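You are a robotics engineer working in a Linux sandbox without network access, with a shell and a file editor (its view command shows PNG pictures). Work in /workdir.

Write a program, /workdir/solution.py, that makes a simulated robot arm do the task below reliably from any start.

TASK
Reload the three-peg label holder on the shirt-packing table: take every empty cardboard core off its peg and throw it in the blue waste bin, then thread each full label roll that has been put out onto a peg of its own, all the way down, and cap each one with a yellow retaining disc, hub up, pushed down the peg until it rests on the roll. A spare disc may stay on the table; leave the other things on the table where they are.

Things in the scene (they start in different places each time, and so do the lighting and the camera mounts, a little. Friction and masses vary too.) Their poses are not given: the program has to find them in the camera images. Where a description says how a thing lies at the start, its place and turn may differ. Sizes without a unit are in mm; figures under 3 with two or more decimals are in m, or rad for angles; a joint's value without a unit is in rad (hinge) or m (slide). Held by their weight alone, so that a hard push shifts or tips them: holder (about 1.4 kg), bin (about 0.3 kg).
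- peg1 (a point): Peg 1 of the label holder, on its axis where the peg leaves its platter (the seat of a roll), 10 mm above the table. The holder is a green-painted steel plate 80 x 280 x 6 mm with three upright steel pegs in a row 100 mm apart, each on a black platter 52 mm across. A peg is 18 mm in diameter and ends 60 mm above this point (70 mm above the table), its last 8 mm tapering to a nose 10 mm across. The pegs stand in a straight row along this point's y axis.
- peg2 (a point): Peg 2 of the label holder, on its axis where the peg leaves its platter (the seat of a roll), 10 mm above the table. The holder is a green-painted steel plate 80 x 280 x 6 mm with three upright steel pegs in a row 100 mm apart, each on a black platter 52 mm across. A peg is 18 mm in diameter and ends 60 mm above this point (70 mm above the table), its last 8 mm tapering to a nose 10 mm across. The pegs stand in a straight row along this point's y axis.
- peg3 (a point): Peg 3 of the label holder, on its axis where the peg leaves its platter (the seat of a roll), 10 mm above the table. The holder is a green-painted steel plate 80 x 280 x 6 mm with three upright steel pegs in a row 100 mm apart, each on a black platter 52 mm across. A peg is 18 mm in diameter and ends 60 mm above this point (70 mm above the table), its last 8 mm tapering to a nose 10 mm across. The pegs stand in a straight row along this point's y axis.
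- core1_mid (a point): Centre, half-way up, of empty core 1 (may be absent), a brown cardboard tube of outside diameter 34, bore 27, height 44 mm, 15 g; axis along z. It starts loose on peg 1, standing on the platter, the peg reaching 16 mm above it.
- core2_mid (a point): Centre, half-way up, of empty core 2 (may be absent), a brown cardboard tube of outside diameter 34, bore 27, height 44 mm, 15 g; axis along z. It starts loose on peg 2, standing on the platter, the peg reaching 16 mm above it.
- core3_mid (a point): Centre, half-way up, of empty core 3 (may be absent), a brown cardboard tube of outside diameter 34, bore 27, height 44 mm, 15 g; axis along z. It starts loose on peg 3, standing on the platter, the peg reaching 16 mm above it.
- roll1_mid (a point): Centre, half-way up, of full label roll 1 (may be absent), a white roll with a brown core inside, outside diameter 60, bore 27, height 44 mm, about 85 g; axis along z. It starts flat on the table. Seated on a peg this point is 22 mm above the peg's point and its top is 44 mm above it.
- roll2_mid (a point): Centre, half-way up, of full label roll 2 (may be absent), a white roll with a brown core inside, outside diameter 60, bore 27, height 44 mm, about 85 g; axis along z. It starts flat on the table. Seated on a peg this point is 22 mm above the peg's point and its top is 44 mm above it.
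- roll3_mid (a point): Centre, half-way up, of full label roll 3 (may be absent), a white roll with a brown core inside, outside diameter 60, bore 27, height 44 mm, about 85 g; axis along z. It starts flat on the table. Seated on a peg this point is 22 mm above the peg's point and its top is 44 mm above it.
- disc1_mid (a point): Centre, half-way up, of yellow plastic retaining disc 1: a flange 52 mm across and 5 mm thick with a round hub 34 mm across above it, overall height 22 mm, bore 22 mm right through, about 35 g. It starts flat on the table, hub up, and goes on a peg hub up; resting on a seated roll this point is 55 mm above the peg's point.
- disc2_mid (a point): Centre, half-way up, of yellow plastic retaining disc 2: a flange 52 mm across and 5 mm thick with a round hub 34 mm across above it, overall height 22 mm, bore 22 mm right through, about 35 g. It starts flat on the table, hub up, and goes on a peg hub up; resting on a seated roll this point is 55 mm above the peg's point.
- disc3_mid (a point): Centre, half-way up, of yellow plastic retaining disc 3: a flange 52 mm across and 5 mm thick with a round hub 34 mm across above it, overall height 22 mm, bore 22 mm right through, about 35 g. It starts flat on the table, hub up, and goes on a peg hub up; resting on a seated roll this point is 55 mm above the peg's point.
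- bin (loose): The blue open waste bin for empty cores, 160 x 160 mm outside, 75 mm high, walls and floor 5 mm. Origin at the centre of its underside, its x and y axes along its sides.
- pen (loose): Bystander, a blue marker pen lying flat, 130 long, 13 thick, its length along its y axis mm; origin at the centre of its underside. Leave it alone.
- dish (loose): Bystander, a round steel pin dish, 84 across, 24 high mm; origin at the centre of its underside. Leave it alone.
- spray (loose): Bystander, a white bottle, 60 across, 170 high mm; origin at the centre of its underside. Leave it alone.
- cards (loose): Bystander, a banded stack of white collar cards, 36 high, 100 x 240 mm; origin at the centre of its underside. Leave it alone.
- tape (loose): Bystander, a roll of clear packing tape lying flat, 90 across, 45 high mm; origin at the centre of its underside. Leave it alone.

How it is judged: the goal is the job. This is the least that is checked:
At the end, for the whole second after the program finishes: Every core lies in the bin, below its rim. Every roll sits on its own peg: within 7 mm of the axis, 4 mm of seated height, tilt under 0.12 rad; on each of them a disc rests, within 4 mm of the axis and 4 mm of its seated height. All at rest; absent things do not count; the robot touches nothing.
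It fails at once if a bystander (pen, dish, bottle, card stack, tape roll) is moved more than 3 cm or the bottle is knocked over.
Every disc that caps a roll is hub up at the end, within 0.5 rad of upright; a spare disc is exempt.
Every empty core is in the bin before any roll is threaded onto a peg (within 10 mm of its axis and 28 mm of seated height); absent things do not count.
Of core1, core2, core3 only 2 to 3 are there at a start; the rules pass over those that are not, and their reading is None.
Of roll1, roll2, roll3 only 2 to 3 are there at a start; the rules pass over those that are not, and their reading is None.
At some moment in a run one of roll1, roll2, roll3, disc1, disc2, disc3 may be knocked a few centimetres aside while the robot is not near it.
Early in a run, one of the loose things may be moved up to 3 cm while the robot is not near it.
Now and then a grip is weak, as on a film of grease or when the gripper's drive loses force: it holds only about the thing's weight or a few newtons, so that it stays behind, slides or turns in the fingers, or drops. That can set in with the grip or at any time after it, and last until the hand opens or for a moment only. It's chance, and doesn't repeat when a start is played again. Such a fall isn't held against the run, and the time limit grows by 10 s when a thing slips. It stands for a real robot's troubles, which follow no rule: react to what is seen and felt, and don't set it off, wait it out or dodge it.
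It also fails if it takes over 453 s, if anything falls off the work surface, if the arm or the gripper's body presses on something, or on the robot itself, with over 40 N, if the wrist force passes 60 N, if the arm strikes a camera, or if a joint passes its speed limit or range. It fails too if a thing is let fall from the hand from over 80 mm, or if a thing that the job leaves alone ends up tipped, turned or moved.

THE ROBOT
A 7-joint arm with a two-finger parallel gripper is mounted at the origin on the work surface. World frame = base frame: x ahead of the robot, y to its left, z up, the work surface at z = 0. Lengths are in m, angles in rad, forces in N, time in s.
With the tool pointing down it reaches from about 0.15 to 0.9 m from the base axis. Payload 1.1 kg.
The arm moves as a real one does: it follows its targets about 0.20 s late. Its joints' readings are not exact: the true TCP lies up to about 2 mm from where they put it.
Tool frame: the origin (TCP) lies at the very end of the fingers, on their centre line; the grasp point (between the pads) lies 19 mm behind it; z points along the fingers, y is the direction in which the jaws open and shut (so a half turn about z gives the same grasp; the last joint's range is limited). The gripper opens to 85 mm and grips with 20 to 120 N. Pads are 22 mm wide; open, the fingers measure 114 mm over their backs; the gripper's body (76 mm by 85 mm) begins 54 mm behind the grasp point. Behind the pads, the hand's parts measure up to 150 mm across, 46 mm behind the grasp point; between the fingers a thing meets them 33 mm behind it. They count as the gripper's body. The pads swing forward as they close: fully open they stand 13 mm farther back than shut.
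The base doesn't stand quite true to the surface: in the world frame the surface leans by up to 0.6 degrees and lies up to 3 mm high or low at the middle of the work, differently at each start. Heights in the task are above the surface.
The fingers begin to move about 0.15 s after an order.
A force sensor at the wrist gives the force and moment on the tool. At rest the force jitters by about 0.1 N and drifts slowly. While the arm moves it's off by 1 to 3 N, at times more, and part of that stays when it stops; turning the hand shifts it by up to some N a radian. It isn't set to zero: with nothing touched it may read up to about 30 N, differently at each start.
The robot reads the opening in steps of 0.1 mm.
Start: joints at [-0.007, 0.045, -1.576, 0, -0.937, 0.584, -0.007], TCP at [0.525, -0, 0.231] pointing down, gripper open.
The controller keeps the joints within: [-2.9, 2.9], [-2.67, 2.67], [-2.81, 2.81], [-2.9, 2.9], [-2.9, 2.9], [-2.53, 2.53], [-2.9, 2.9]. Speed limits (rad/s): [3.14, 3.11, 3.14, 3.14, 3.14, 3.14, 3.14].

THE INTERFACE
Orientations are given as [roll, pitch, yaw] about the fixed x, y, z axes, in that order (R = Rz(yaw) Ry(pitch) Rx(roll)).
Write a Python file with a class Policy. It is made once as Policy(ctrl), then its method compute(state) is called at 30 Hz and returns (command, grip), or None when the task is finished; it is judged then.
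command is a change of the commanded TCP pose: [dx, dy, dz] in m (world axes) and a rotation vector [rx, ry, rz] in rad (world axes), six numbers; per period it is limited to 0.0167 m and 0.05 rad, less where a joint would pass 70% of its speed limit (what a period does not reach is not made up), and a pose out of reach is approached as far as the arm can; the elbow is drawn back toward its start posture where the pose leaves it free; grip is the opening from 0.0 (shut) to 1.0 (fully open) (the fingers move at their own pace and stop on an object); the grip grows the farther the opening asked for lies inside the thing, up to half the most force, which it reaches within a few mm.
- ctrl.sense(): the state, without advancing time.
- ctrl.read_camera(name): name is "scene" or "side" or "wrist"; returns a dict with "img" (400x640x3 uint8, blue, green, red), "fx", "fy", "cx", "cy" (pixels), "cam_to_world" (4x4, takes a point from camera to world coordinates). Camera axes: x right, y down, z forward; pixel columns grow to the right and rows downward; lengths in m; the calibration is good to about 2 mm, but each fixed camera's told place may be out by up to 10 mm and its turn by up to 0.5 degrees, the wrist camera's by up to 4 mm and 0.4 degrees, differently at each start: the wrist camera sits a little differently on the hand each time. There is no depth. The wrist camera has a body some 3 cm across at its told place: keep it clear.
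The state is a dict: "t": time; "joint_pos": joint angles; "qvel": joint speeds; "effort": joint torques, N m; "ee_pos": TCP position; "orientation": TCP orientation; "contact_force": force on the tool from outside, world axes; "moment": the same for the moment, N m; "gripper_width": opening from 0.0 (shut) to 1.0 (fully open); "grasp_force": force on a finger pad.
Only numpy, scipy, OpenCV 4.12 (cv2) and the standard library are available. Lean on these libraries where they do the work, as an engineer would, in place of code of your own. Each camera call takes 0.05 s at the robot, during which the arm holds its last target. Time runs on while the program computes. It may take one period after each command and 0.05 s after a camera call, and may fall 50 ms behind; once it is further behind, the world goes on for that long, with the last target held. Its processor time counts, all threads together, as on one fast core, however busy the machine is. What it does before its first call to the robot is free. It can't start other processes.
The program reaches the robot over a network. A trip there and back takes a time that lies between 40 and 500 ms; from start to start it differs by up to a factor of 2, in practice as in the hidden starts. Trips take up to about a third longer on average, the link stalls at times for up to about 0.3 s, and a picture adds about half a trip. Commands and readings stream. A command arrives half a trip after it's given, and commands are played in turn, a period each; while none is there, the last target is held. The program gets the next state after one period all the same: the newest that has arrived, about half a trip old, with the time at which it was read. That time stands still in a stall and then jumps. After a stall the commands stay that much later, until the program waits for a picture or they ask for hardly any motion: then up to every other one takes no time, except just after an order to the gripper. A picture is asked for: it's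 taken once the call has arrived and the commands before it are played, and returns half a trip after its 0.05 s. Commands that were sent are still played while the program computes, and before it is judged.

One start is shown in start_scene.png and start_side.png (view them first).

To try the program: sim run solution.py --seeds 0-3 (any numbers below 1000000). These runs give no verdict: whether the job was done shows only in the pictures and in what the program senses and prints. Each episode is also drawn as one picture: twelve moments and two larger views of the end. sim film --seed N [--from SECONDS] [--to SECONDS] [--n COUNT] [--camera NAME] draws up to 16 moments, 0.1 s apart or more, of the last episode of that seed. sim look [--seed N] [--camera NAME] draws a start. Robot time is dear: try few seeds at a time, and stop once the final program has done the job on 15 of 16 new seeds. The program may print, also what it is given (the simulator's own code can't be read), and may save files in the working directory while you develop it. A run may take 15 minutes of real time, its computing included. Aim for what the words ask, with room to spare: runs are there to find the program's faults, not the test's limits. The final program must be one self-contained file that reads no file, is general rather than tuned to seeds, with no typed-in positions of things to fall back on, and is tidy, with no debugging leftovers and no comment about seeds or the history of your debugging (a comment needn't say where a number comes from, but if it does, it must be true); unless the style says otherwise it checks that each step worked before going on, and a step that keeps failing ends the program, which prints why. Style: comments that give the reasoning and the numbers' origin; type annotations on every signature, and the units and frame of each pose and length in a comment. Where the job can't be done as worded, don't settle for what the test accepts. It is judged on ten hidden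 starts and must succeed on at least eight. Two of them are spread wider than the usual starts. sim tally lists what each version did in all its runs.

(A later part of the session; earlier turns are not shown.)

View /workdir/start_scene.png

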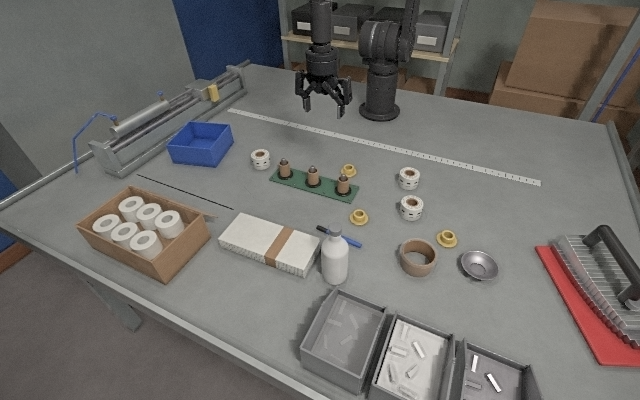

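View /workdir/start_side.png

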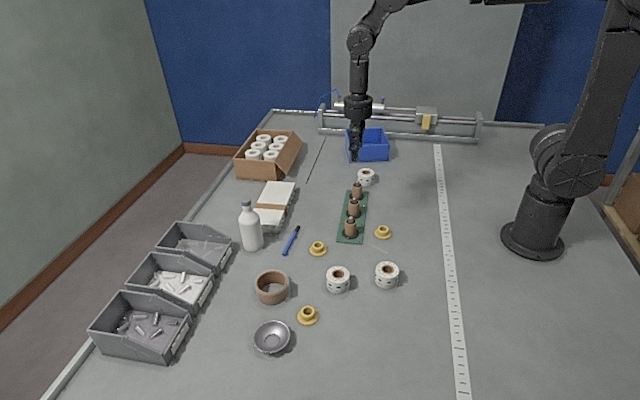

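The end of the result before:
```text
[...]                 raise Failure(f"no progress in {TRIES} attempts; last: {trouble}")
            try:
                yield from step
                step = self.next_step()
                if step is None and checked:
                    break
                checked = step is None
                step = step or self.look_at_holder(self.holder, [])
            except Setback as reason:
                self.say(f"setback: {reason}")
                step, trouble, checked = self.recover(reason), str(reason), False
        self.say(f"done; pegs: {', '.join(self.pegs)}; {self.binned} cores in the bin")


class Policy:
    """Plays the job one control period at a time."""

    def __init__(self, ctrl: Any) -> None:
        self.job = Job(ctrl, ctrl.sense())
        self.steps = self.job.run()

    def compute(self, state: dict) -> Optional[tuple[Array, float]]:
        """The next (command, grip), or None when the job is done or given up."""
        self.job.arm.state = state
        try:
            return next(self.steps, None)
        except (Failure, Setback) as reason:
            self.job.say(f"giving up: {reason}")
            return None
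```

```bash
cd /workdir && cat dev/final.py && cat -n dev/a_head.py dev/b_vision.py
```

```bash
cd /workdir && cat -n dev/c_arm.py
```

```bash
cd /workdir && cat -n dev/d_job.py | head -330
```

```bash
cd /workdir && cat -n dev/d_job.py | tail -n +331
```

```text
import re
s=''.join(open(f'/workdir/dev/{n}.py').read() for n in('a_head','b_vision','c_arm','d_job'))
s=''.join(l for l in s.splitlines(True) if 'DBG(' not in l and 'PIC(' not in l)
open('/workdir/solution.py','w').write(s); compile(s,'s','exec')
print(len(s.splitlines()),[(i+1,len(l)) for i,l in enumerate(s.splitlines()) if len(l)>105])
     1	"""Reload the three-peg label holder: cores to the bin, rolls onto the pegs, discs on top.
     2	
     3	Frames
     4	    world   the robot's base frame, in which it reports and takes orders.
     5	    table   the world frame, tilted and raised so that the work surface is z = 0. It is
     6	            measured at each start, and all planning is done in it.
     7	    tool    origin at the TCP, z along the fingers, y along the jaws' travel, camera at +x.
     8	    own     a thing's frame: origin half-way up its axis, z along the axis (toward a disc's hub).
     9	Lengths are in m, angles in rad, forces in N, times in s, picture places in px (column, row).
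    10	A pose is a 4x4 matrix that takes points from the frame it describes to the frame it is given in.
    11	Sizes of things and of the hand come from the task sheet unless their comment says otherwise.
    12	"""
    13	from __future__ import annotations
    14	
    15	from collections import deque
    16	from dataclasses import dataclass, field, replace
    17	from typing import Any, Callable, Generator, Optional, Sequence
    18	
    19	import cv2
    20	import numpy as np
    21	from scipy.optimize import least_squares
    22	from scipy.spatial.transform import Rotation
    23	
    24	cv2.setNumThreads(1)  # all threads' time is charged, so more of them gain nothing
    25	
    26	Array = np.ndarray
    27	Steps = Generator[tuple[Array, float], None, Any]  # yields one (command, grip) per period
    28	
    29	# ---------------------------------------------------------------- the things (m)
    30	PLATE_HALF = (0.040, 0.140)  # half sizes, holder frame (y along the row of pegs)
    31	PLATE_TOP = 0.006            # heights above the table
    32	SEAT = 0.010
    33	PEG_TOP = 0.070
    34	PEG_Y = (-0.100, 0.0, 0.100)
    35	# The plate's eight screw heads (holder frame), triangulated from wrist pictures. They are the
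    36	# landmarks because they look the same in any light; the highlight on a peg's tip wanders by 1 mm.
    37	SCREWS = np.array([(x, y, 0.0078) for x in (-0.030, 0.030) for y in (-0.130, -0.050, 0.050, 0.130)])
    38	BIN_HALF, BIN_TOP, BIN_WALL = 0.080, 0.075, 0.005
    39	UP = np.array([0.0, 0.0, 1.0])
    40	FLIP = np.diag([1.0, -1.0, -1.0, 1.0])  # half a turn about x
    41	
    42	
    43	def circle(radius: float, z: float, count: int = 32) -> Array:
    44	    """Points (m) of a circle about the z axis at height z."""
    45	    a = np.linspace(0, 2 * np.pi, count, endpoint=False)
    46	    return np.c_[radius * np.cos(a), radius * np.sin(a), np.full(count, z)]
    47	
    48	
    49	def cylinder(radius: float, low: float, high: float) -> Array:
    50	    """Points (m) whose convex hull is a cylinder about the z axis."""
    51	    return np.r_[circle(radius, low), circle(radius, high)]
    52	
    53	
    54	def box(xs: Sequence[float], ys: Sequence[float], zs: Sequence[float]) -> Array:
    55	    """All points (m) with one coordinate from each list: a box's corners, or a grid."""
    56	    return np.array([(x, y, z) for x in xs for y in ys for z in zs])
    57	
    58	
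    59	@dataclass(frozen=True, eq=False)
    60	class Kind:
    61	    """One sort of thing that is found by its colour. Lengths in m, own frame."""
    62	    name: str
    63	    colour: str
    64	    parts: tuple[Array, ...]  # convex pieces that show that colour
    65	    solid: Array              # points whose convex hull is the whole thing
    66	    waist: float = 0.0        # diameter where the jaws hold it
    67	    grip_z: float = 0.0       # where the TCP goes on its axis
    68	
    69	    @property
    70	    def half(self) -> float:
    71	        """Half its height (m)."""
    72	        return float(self.solid[:, 2].max())
    73	
    74	    @property
    75	    def size(self) -> float:
    76	        """Diameter (m) of its coloured part."""
    77	        return 2 * float(self.parts[0][:, 0].max())
    78	
    79	
    80	# A white roll stands out poorly from a grey table, so it is found by the end of its brown core.
    81	# Coloured radii are as the faceted outlines measure in wrist pictures, within 1 mm of the sheet.
    82	# All are held above their centre of mass, so that they hang upright even in a weak grip; the disc
    83	# by its hub, with the fingertips 5 mm above the flange.
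    84	CORE = Kind("core", "brown", (cylinder(0.0167, -0.022, 0.022),),
    85	            cylinder(0.017, -0.022, 0.022), 0.034, -0.002)
    86	ROLL = Kind("roll", "brown", (circle(0.0168, 0.022),),
    87	            cylinder(0.030, -0.022, 0.022), 0.060, -0.007)
    88	DISC = Kind("disc", "yellow", (cylinder(0.0253, -0.010, -0.006), cylinder(0.0166, -0.006, 0.011)),
    89	            np.r_[cylinder(0.026, -0.011, -0.006), circle(0.017, 0.011)], 0.034, -0.0025)
    90	# Held, a disc is in the hand's shadow, and the lower part of its flange is too dark to show.
    91	HELD_DISC = replace(DISC, parts=(circle(0.0253, -0.0078), DISC.parts[1]))
    92	FLANGE_Z = -0.0085    # the middle of a disc's flange, own frame
    93	FLANGE_WAIST = 0.051  # the pads sink into its thin rim, so it grips narrower than it is
    94	DISC_LEANING = 2.1    # rad; a disc's tilt when it rests on the rims of both flange and hub
    95	BIN_BOX = box((-BIN_HALF, BIN_HALF), (-BIN_HALF, BIN_HALF), (0.0, BIN_TOP))  # from its underside
    96	BIN = Kind("bin", "blue", (BIN_BOX,), BIN_BOX)
    97	PLATE = box((-PLATE_HALF[0], PLATE_HALF[0]), (-PLATE_HALF[1], PLATE_HALF[1]), (0.0, SEAT))
    98	ROLL_TOP = SEAT + 2 * ROLL.half
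    99	# Outer bounds of a peg with what is on it, from its foot; a core or roll has 4.5 mm of play.
   100	PEG_SOLIDS = {"bare": cylinder(0.013, 0.0, PEG_TOP), "core": cylinder(0.022, 0.0, PEG_TOP),
   101	              "roll": cylinder(0.034, 0.0, PEG_TOP), "capped": cylinder(0.034, 0.0, 0.076)}
   102	
   103	# ---------------------------------------------------------------- the hand (m)
   104	FULL_OPENING = 0.085
   105	
   106	
   107	def pad_setback(opening: float) -> float:
   108	    """How far (m) the fingertips stand behind the TCP at an opening (m).
   109	
   110	    They swing on an arc, near enough a parabola through 0 when shut and 13 mm when open.
   111	    """
   112	    return 0.013 * (opening / FULL_OPENING) ** 2
   113	
   114	
   115	def finger(opening: float, side: int) -> list[Array]:
   116	    """Convex pieces (m, tool frame) that enclose one finger; side is +1 or -1 along y."""
   117	    face, tip = opening / 2, -pad_setback(opening)
   118	    pad = box((-0.011, 0.011), (face, face + 0.0145), (tip, tip - 0.038))
   119	    knuckle = np.r_[box((-0.014, 0.014), (face + 0.004, face + 0.0145), (tip - 0.024,)),
   120	                    box((-0.020, 0.020), (face + 0.002, face + 0.033), (tip - 0.044,)),
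   121	                    box((-0.020, 0.020), (0.010 + face / 2, 0.075), (-0.075,))]
   122	    return [pad * (1, side, 1), knuckle * (1, side, 1)]
   123	
   124	
   125	def hand_points(opening: float) -> Array:
   126	    """Points (m, tool frame) strewn over the hand, its camera and the wrist, to check clearance."""
   127	    body = box((-0.038, 0.038), (-0.043, 0.043), (-0.073,))
   128	    camera = box((0.038, 0.104), (-0.008, 0.032), (-0.122,))  # its told place, 20 mm all round
   129	    points = [circle(0.050, -back, 12) for back in np.arange(0.13, 0.42, 0.03)]  # the wrist
   130	    for piece in finger(opening, 1) + finger(opening, -1) + [body, camera]:
   131	        i, j = np.triu_indices(len(piece), 1)
   132	        points += [piece] + [piece[i] + t * (piece[j] - piece[i]) for t in (1 / 3, 2 / 3)]
   133	    return np.concatenate(points)
   134	
   135	
   136	# ---------------------------------------------------------------- geometry
   137	def pose(position: Sequence[float], rotvec: Sequence[float] = (0.0, 0.0, 0.0)) -> Array:
   138	    """The pose with this origin (m) and rotation vector (rad)."""
   139	    matrix = np.eye(4)
   140	    matrix[:3, :3] = cv2.Rodrigues(np.array(rotvec, float))[0]
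   141	    matrix[:3, 3] = position
   142	    return matrix
   143	
   144	
   145	def flat_pose(x: float, y: float, yaw: float) -> Array:
   146	    """The pose (table frame) of something that stands on the table at x, y (m), turned by yaw."""
   147	    return pose((x, y, 0.0), (0.0, 0.0, yaw))
   148	
   149	
   150	def tool_pose(position: Sequence[float], yaw: float, pitch: float = 0.0) -> Array:
   151	    """A tool pose (table frame): TCP at position (m), fingers down, camera toward heading yaw.
   152	
   153	    pitch (rad) leans the hand about the jaws' axis; positive lowers the camera's side.
   154	    """
   155	    return pose(position, (0.0, 0.0, yaw)) @ pose((0, 0, 0), (0.0, pitch, 0.0)) @ FLIP
   156	
   157	
   158	def raised(matrix: Array, z: float) -> Array:
   159	    """The same pose (table frame) with its origin moved to height z (m)."""
   160	    return pose((0.0, 0.0, z - matrix[2, 3])) @ matrix
   161	
   162	
   163	def apply(matrix: Array, points: Array) -> Array:
   164	    """Points (m) taken through a pose."""
   165	    return np.asarray(points) @ matrix[:3, :3].T + matrix[:3, 3]
   166	
   167	
   168	def yaw_of(matrix: Array) -> float:
   169	    """Heading (rad) of a pose's x axis about the vertical."""
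   170	    return float(np.arctan2(matrix[1, 0], matrix[0, 0]))
   171	
   172	
   173	def pitch_of(tool: Array) -> float:
   174	    """The pitch (rad) of a tool pose (table frame), as tool_pose counts it."""
   175	    return float(-np.arcsin(tool[2, 0]))
   176	
   177	
   178	def bearing(tool: Array) -> float:
   179	    """Direction (rad) from the robot's base to a pose (table or world frame)."""
   180	    return float(np.arctan2(tool[1, 3], tool[0, 3]))
   181	
   182	
   183	def wrist_angle(tool: Array) -> float:
   184	    """About what the last joint reads (rad) at a tool pose (table or world frame)."""
   185	    return float((bearing(tool) - yaw_of(tool) + np.pi) % (2 * np.pi) - np.pi)
   186	
   187	
   188	def reachable(tool: Array) -> bool:
   189	    """Whether the arm is well inside its range at a tool pose (table frame).
   190	
   191	    The last joint ends at 2.9 rad. Leaning the hand turns that joint further, and carries the
   192	    wrist, about 0.33 m behind the TCP, toward the base, out of reach or off to the table's side.
   193	    """
   194	    if abs(pitch_of(tool)) < 0.1:
   195	        return abs(wrist_angle(tool)) <= 2.6
   196	    x, y, _ = apply(tool, (0.0, 0.0, -0.33))
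   197	    turn = wrist_angle(flat_pose(x, y, yaw_of(tool)))
   198	    return abs(turn) <= 2.1 and 0.33 < np.hypot(x, y) < 0.80 and abs(y) < 0.6
   199	
   200	
   201	def gap(a: Array, b: Array) -> float:
   202	    """Distance (m) along the table between two points."""
   203	    return float(np.hypot(a[0] - b[0], a[1] - b[1]))
   204	
   205	
   206	def hull_distance(points: Array, corners: Array) -> Array:
   207	    """Signed distance of 2-D points from the convex hull of corners, negative inside.
   208	
   209	    Beyond a sharp corner it comes out a little short, which errs on the safe side.
   210	    """
   211	    hull = corners[cv2.convexHull(corners.astype(np.float32), returnPoints=False)[:, 0]]
   212	    edge = np.roll(hull, -1, axis=0) - hull
   213	    normal = edge[:, ::-1] * (1, -1) / (np.linalg.norm(edge, axis=1, keepdims=True) + 1e-12)
   214	    return (points @ normal.T - (hull * normal).sum(1)).max(1)
   215	
   216	
   217	@dataclass(eq=False)
   218	class Thing:
   219	    """A core, roll or disc where it was last seen."""
   220	    kind: Kind
   221	    pose: Array          # own frame in the table frame
   222	    misfit: float = 0.0  # px, mean distance of its seen outline from the model's
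   223	
   224	    @property
   225	    def pos(self) -> Array:
   226	        """Its centre (m, table frame)."""
   227	        return self.pose[:3, 3]
   228	
   229	    @property
   230	    def tilt(self) -> float:
   231	        """Angle (rad) of its axis from straight up."""
   232	        return float(np.arccos(np.clip(self.pose[2, 2], -1, 1)))
   233	
   234	    @property
   235	    def flat(self) -> bool:
   236	        """Whether it stands right way up on the table, within what the pictures can tell."""
   237	        return self.tilt < 0.12 and -0.008 < self.pos[2] - self.kind.half < 0.005
   238	
   239	
   240	# ---------------------------------------------------------------- pictures
   241	# Per colour: hue range (degrees), least saturation, and the blue-green-red weights of a channel
   242	# that steps at its edge. Read from white-balanced wrist pictures under varied lighting.
   243	# Brown and yellow come within 5 degrees, so their border (None) is measured at each start.
   244	COLOURS = {
   245	    "brown": (10, None, 0.20, (-1.0, 0.0, 1.0)),
   246	    "yellow": (None, 68, 0.28, (-1.0, 0.5, 0.5)),
   247	    "green": (115, 170, 0.13, (-0.2, 1.0, -0.8)),
   248	    "blue": (205, 245, 0.25, (1.0, -0.5, -0.5)),
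   249	}
   250	MAP_STEP = 0.002                 # m per cell of the table maps
   251	MAP_ORIGIN = (0.10, -0.70)       # m, table frame; the maps span the arm's reach ahead of it
   252	MAP_SIZE = (430, 700)            # cells along x and y
   253	
   254	
   255	@dataclass
   256	class Rig:
   257	    """What has been learnt of the cameras and the table at this start."""
   258	    told_mount: Array                                          # told camera pose, tool frame
   259	    mount_error: Array = field(default_factory=lambda: np.eye(4))  # true camera in the told one
   260	    table: Array = field(default_factory=lambda: np.eye(4))        # table frame in the world
   261	    hue_border: float = 38.0                                       # degrees; brown | yellow
   262	
   263	
   264	class View:
   265	    """One picture, with its colour masks and its geometry in the table frame."""
   266	
   267	    def __init__(self, shot: dict, rig: Rig, opening: Optional[float]) -> None:
   268	        """opening is the jaws' (m) for a wrist picture, None for one from a fixed camera."""
   269	        self.rig, self.told = rig, np.array(shot["cam_to_world"])
   270	        self.on_wrist = opening is not None
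   271	        self.focal = np.array([shot["fx"], shot["fy"]])
   272	        self.centre = np.array([shot["cx"], shot["cy"]])
   273	        self.update()
   274	        image = shot["img"].astype(np.float32) / 255
   275	        # The table is grey, so the nearly grey pixels give the colour of the light.
   276	        sample = image[:280:4, ::4].reshape(-1, 3)
   277	        greys = sample[np.ptp(sample, axis=1) < 0.16 * sample.max(1)]
< truncated lines 283-501 >
...ike a rectangle of this
   497	    size (m, short side along x, long side along y); None if none is within a factor of two.
   498	
   499	    agree is the share of the views that must show the colour at a place.
   500	    """
   501	    patch = (table_map(views, [view.mask(colour) for view in views], z) > agree).astype(np.uint8)
   502	    patch = cv2.morphologyEx(patch, cv2.MORPH_CLOSE, np.ones((3, 3), np.uint8))
   503	    best, least = None, np.log(2.0)
   504	    for contour in cv2.findContours(patch, cv2.RETR_EXTERNAL, cv2.CHAIN_APPROX_SIMPLE)[0]:
   505	        middle, sides, degrees = cv2.minAreaRect(contour)
   506	        unlike = np.linalg.norm(np.log((np.sort(sides) + 1) * MAP_STEP / size))
   507	        if unlike < least:
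   508	            yaw = np.radians(degrees + (90 if sides[0] > sides[1] else 0))
   509	            x, y = np.array(middle) * MAP_STEP + MAP_ORIGIN
   510	            best, least = flat_pose(x, y, (yaw + np.pi / 2) % np.pi - np.pi / 2), unlike
   511	    return best
   512	
   513	
   514	def find_screws(view: View, holder: Array, reach: float) -> list[tuple[int, Array]]:
   515	    """The holder's screws within reach (m) of where its pose (table frame) puts them.
   516	
   517	    Returns (index into SCREWS, pixel) for each. A head shows as a bright ring, whose radii were
   518	    read from wrist pictures.
   519	    """
   520	    step, half = 0.0004, 18  # m a cell; the pattern's half size in cells
   521	    radius = np.hypot(*np.mgrid[-half:half + 1, -half:half + 1]) * step
   522	    pattern = cv2.GaussianBlur(np.float32((radius > 0.0018) & (radius < 0.0042)), (0, 0), 1.3)
   523	    play = int(reach / step)
   524	    found = []
   525	    for index, point in enumerate(apply(holder, SCREWS)):
   526	        corner = point - np.array([1, 1, 0]) * (half + play) * step
   527	        patch = view.from_above(view.grey, corner, step, (2 * (half + play) + 1,) * 2)
   528	        score = cv2.matchTemplate(patch, pattern, cv2.TM_CCOEFF_NORMED)
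   529	        _, best, _, (col, row) = cv2.minMaxLoc(score)
   530	        if best < 0.6 or not (0 < col < 2 * play and 0 < row < 2 * play):
   531	            continue
   532	        # A parabola through the peak and its neighbours places it between the cells.
   533	        fine = [(a - c) / (2 * (a - 2 * b + c) - 1e-9)
   534	                for a, b, c in (score[row, col - 1:col + 2], score[row - 1:row + 2, col])]
   535	        point = point + np.array([col + fine[0] - play, row + fine[1] - play, 0]) * step
   536	        if view.sees(point + circle(0.005, 0.0, 4)):
   537	            found.append((index, view.project(point)))
   538	    return found
   539	
   540	
   541	def calibrate(views: Sequence[View], holder: Array) -> Optional[Array]:
   542	    """Fit the camera's mount, the table frame and the holder to the screws in all views.
   543	
   544	    holder is a rough pose (table frame). Updates the rig and returns the holder's exact pose, or
   545	    None, leaving the rig as it was, if the sightings do not agree.
   546	    """
   547	    rig = views[0].rig
   548	    before = rig.mount_error, rig.table
   549	    # Expected errors, from the task sheet: mount (m, rad), table height (m) and lean (rad),
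   550	    # then loose bounds on the holder's x, y (m) and yaw (rad).
   551	    spread = np.array([0.003] * 3 + [0.005] * 3 + [0.003, 0.007, 0.007] + [0.05, 0.05, 0.2])
   552	    middle, yaw = holder[:3, 3], yaw_of(holder)
   553	
   554	    def unpack(x: Array) -> tuple[Array, Array, Array]:
   555	        x = x * spread
   556	        table = pose(middle + x[6] * UP, (x[7], x[8], 0.0)) @ pose(-middle)
   557	        return pose(x[:3], x[3:6]), table, flat_pose(middle[0] + x[9], middle[1] + x[10], yaw + x[11])
   558	
   559	    def misses(x: Array, seen: list[tuple[View, int, Array]]) -> Array:
   560	        mount, table, where = unpack(x)
   561	        marks = apply(table @ where, SCREWS)  # world frame, like the told camera poses
   562	        return np.concatenate([view.project(marks[i], view.told @ mount) - pixel
   563	                               for view, i, pixel in seen] + [0.2 * x])
   564	
   565	    x, good = np.zeros(len(spread)), np.zeros(0, bool)
   566	    for reach in (0.016, 0.004):  # first as far as the told mount can be out, then narrowly
   567	        seen = [(view, *mark) for view in views for mark in find_screws(view, holder, reach)]
   568	        if len(seen) < 12:
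   569	            break
   570	        for loss, scale in (("soft_l1", 1.0), ("cauchy", 0.4)):
   571	            result = least_squares(misses, x, args=(seen,), loss=loss, f_scale=scale, max_nfev=30)
   572	            x = result.x
   573	        good = np.linalg.norm(result.fun[:-len(x)].reshape(-1, 2), axis=1) < 1.0
   574	        rig.mount_error, rig.table, holder = unpack(x)
   575	        for view in views:
   576	            view.update()
   577	    DBG("calib", len(good), good.sum(), (x * spread * 1e3).round(2), result.fun[:-len(x)].std().round(2))
   578	    if good.sum() >= 12 and good.mean() > 0.75:
   579	        return holder
   580	    rig.mount_error, rig.table = before
   581	    return None
   582	
   583	
   584	def refit_holder(view: View, holder: Array, reach: float) -> Optional[Array]:
   585	    """The holder's pose (table frame) from one close view, if within reach (m) of the pose given.
   586	
   587	    Screws more than 1.2 px off are dropped in turn. It takes three to show a real move; two can
   588	    only confirm the pose to 2 mm. With fewer the answer is None.
   589	    """
   590	    def place(x: Array) -> Array:
   591	        return holder @ flat_pose(x[0] / 1e3, x[1] / 1e3, x[2] / 100)
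   592	
   593	    seen = find_screws(view, holder, reach)
   594	    while len(seen) >= 2:
   595	        marks, pixels = SCREWS[[i for i, _ in seen]], np.array([pixel for _, pixel in seen])
   596	        result = least_squares(lambda x: (view.project(apply(place(x), marks)) - pixels).ravel(),
   597	                               np.zeros(3), loss="soft_l1", f_scale=0.5)
   598	        misses = np.linalg.norm(result.fun.reshape(-1, 2), axis=1)
   599	        if misses.max() < 1.2 and (len(seen) > 2 or np.abs(result.x).max() < 2.0):
   600	            DBG("refit", len(seen), result.x.round(2), result.fun.std().round(2))
   601	            return place(result.x)
   602	        del seen[int(misses.argmax())]
   603	    DBG("refit failed")
   604	    return None
   605	
   606	
   607	def fit_bin(views: Sequence[View], guess: Array) -> Optional[Array]:
   608	    """The bin's pose (table frame) from its blue outline, starting at a guess; None if unseen."""
   609	    sights = [(view, outline) for view in views
   610	              for outline, middle in view.patches(BIN, BIN_TOP / 2, 0.1)
   611	              if gap(middle, guess[:3, 3]) < 0.11]
   612	    if not sights:
   613	        return None
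   614	    found = fit_outline(sights, BIN, lambda d: guess @ flat_pose(d[0] / 1e3, d[1] / 1e3, d[2] / 100),
   615	                        [0.02] * 3)
   616	    DBG("bin", len(sights), found.pos[:2].round(4), round(yaw_of(found.pose), 3), round(found.misfit, 2))
   617	    return found.pose if found.misfit < 5.0 else None
   618	
   619	
   620	# ---------------------------------------------------------------- bystanders
   621	@dataclass
   622	class Obstacle:
   623	    """An upright prism to keep the hand away from."""
   624	    corners: Array  # m, table frame; the convex hull of their x, y is its footprint
   625	    top: float      # m above the table
   626	
   627	
   628	def edge_directions(image: Array) -> tuple[Array, Array]:
   629	    """Cosine and sine of twice each edge's direction, fading to zero where there is no edge.
   630	
   631	    The strength is capped so that a faint full outline beats a few glaring lines.
   632	    """
   633	    gx, gy = (cv2.Sobel(image, cv2.CV_32F, *order) for order in ((1, 0), (0, 1)))
   634	    xx, yy, xy = (cv2.transform(a * b, np.ones((1, 3))) for a, b in ((gx, gx), (gy, gy), (gx, gy)))
   635	    return (xx - yy) / (xx + yy + 0.03), 2 * xy / (xx + yy + 0.03)
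   636	
   637	
   638	def ring_scores(views: Sequence[View], radius: float, z: float) -> Array:
   639	    """For each table map cell, how well (up to 1) edges form a level ring there at height z (m)."""
   640	    cos, sin, count = 0.0, 0.0, 0.0
   641	    for view in views:
   642	        flat, clear = (view.from_above(layer, (*MAP_ORIGIN, z), MAP_STEP, MAP_SIZE)
   643	                       for layer in (view.smooth, view.clear))
   644	        clear = cv2.erode(clear, None).astype(np.float32)
   645	        c, s = edge_directions(flat)
   646	        cos, sin, count = cos + c * clear, sin + s * clear, count + clear
   647	    half = int(radius / MAP_STEP) + 2
   648	    rows, cols = np.mgrid[-half:half + 1, -half:half + 1]
   649	    ring = np.abs(np.hypot(rows, cols) - radius / MAP_STEP) < 0.7
   650	    twice = 2 * np.arctan2(rows, cols)
   651	    return sum(cv2.filter2D(layer / np.maximum(count, 1), -1, np.float32(ring * wave / ring.sum()))
   652	               for layer, wave in ((cos, np.cos(twice)), (sin, np.sin(twice))))
   653	
   654	
   655	def find_bottle(views: Sequence[View]) -> Array:
   656	    """Where (m, table frame) the edges in all views best match the bottle's sides and cap.
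   657	
   658	    The body's height, 110 mm, and the cap's radius, 14 mm, were read from pictures.
   659	    """
   660	    step = 0.005
   661	    rows, cols = np.mgrid[:MAP_SIZE[1] * MAP_STEP:step, :MAP_SIZE[0] * MAP_STEP:step]
   662	    feet = np.float32(np.dstack([cols + MAP_ORIGIN[0], rows + MAP_ORIGIN[1], 0 * rows]))
   663	    total = np.zeros(rows.shape, np.float32)
   664	    for view in views:
   665	        cos, sin = (cv2.GaussianBlur(layer * view.clear, (0, 0), 1.0)
   666	                    for layer in edge_directions(view.smooth))
   667	        across = np.cross(feet - view.camera[:3, 3], UP)
   668	        across *= 0.030 / (np.linalg.norm(across, axis=2, keepdims=True) + 1e-9)
   669	        lines = [[view.project(feet + side * across + z * UP) for z in (0.0, 0.110)] for side in (1, -1)]
   670	        cap = [view.project(feet + point) for point in circle(0.014, 0.170, 8)]
   671	        stretches = [(a, b, a + t * (b - a)) for a, b in lines for t in np.linspace(0.1, 0.9, 6)]
   672	        stretches += [(cap[i - 2], cap[i], cap[i - 1]) for i in range(len(cap))]
   673	        score = np.zeros_like(total)
   674	        for a, b, at in stretches:
   675	            dx, dy = np.moveaxis(np.float32(b - a), 2, 0)
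   676	            score += (view.sample(cos, at) * (dy * dy - dx * dx)
   677	                      - view.sample(sin, at) * 2 * dx * dy) / (dx * dx + dy * dy + 1e-9)
   678	        # A fixed camera sees it whole and so counts for more, but may place it 15 mm off.
   679	        if not view.on_wrist:
   680	            score = 1.5 * cv2.dilate(score, np.ones((7, 7)))
   681	        total += score
   682	    col, row = cv2.minMaxLoc(total)[3]
   683	    t2=total.copy(); cv2.circle(t2,(col,row),10,0,-1); DBG("bottle", feet[row, col], total.max(), t2.max(), feet[cv2.minMaxLoc(t2)[3][::-1]])
   684	    return feet[row, col].astype(float)
   685	
   686	
   687	def find_bystanders(wrist: Sequence[View], fixed: Sequence[View],
   688	                    known: Sequence[Array], slack: float) -> list[Obstacle]:
   689	    """The dish, tape, pen, cards and bottle as obstacles; known is the solids of all the rest.
   690	
   691	    Everything is in m in the table frame. The known solids are left hidden in the views.
   692	    slack (m) widens the bottle, the one thing tall enough to meet the hand's body.
   693	    """
   694	    found = []
   695	
   696	    # Dish and tape look alike from above, so both get the tape's larger size and some slack.
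   697	    taken: list[tuple[int, int]] = []
   698	    cells = np.meshgrid(*(np.arange(n) * MAP_STEP + low for n, low in zip(MAP_SIZE, MAP_ORIGIN)))
   699	    for radius, z in ((0.042, 0.024), (0.045, 0.045)):
   700	        score = ring_scores(wrist, radius, z)
   701	        score[np.hypot(*cells) > 0.88] = 0  # beyond the hand's reach, where more round things lie
   702	        for cell in taken:
   703	            cv2.circle(score, cell, int(0.06 / MAP_STEP), 0, -1)
   704	        taken.append(cv2.minMaxLoc(score)[3])
   705	        x, y = np.array(taken[-1]) * MAP_STEP + MAP_ORIGIN
   706	        found.append(Obstacle(circle(0.048, 0.0, 16) + (x, y, 0.0), 0.045))
   707	
   708	    # The pen's blue barrel and the cards' brown band give a line and a heading. Neither is in
   709	    # the middle: the pen goes on into a black cap, and more of the white cards lies on one side.
   710	    # Patch sizes and offsets (m, patch frame) were read from pictures.
   711	    grey = [view.grey for view in wrist]
   712	    for colour, z, patch, half, offset, probe, sign, top in (
   713	            ("blue", 0.007, (0.013, 0.100), (0.008, 0.068), (0.0, 0.015), (0.0, 0.065), -1, 0.013),
   714	            ("brown", 0.036, (0.032, 0.104), (0.125, 0.056), (0.038, 0.0), (0.120, 0.0), 1, 0.036)):
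   715	        where = find_rectangle(wrist, colour, z, patch, 0.6)
   716	        if where is None:
   717	            continue
   718	        ends = apply(where, [(side * probe[0], side * probe[1], 0.0) for side in (1, -1)])
   719	        shade = wrist[0].sample(table_map(wrist, grey, z), (ends[:, :2] - MAP_ORIGIN) / MAP_STEP)
   720	        side = sign if shade[0] > shade[1] else -sign
   721	        outline = box((-half[0], half[0]), (-half[1], half[1]), (0.0,)) + side * np.r_[offset, 0.0]
   722	        found.append(Obstacle(apply(where, outline), top))
   723	
   724	    # A roll is as wide as the bottle, and several in a row could pass for it.
   725	    for view in (*wrist, *fixed):
   726	        for solid in known:
   727	            view.hide(solid)
   728	    return found + [Obstacle(find_bottle([*wrist, *fixed]) + circle(0.035 + slack, 0.0, 16), 0.170)]
   729	
   730	
   731	def clearance(points: Array, obstacles: Sequence[Obstacle]) -> Array:
   732	    """Least distance (m) from any obstacle for each set in points (m, table frame, sets x n x 3)."""
   733	    flat = points.reshape(-1, 3)
   734	    room = np.full(len(flat), 0.1)
   735	    for obstacle in obstacles:
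   736	        low, high = obstacle.corners[:, :2].min(0) - 0.04, obstacle.corners[:, :2].max(0) + 0.04
   737	        near = np.flatnonzero((flat[:, 2] < obstacle.top + 0.04)
   738	                              & ((flat[:, :2] > low) & (flat[:, :2] < high)).all(1))
   739	        if len(near):
   740	            beside = hull_distance(flat[near, :2], obstacle.corners[:, :2])
   741	            room[near] = np.minimum(room[near], np.maximum(beside, flat[near, 2] - obstacle.top))
   742	    return room.reshape(points.shape[:2]).min(1)
   743	
   744
```

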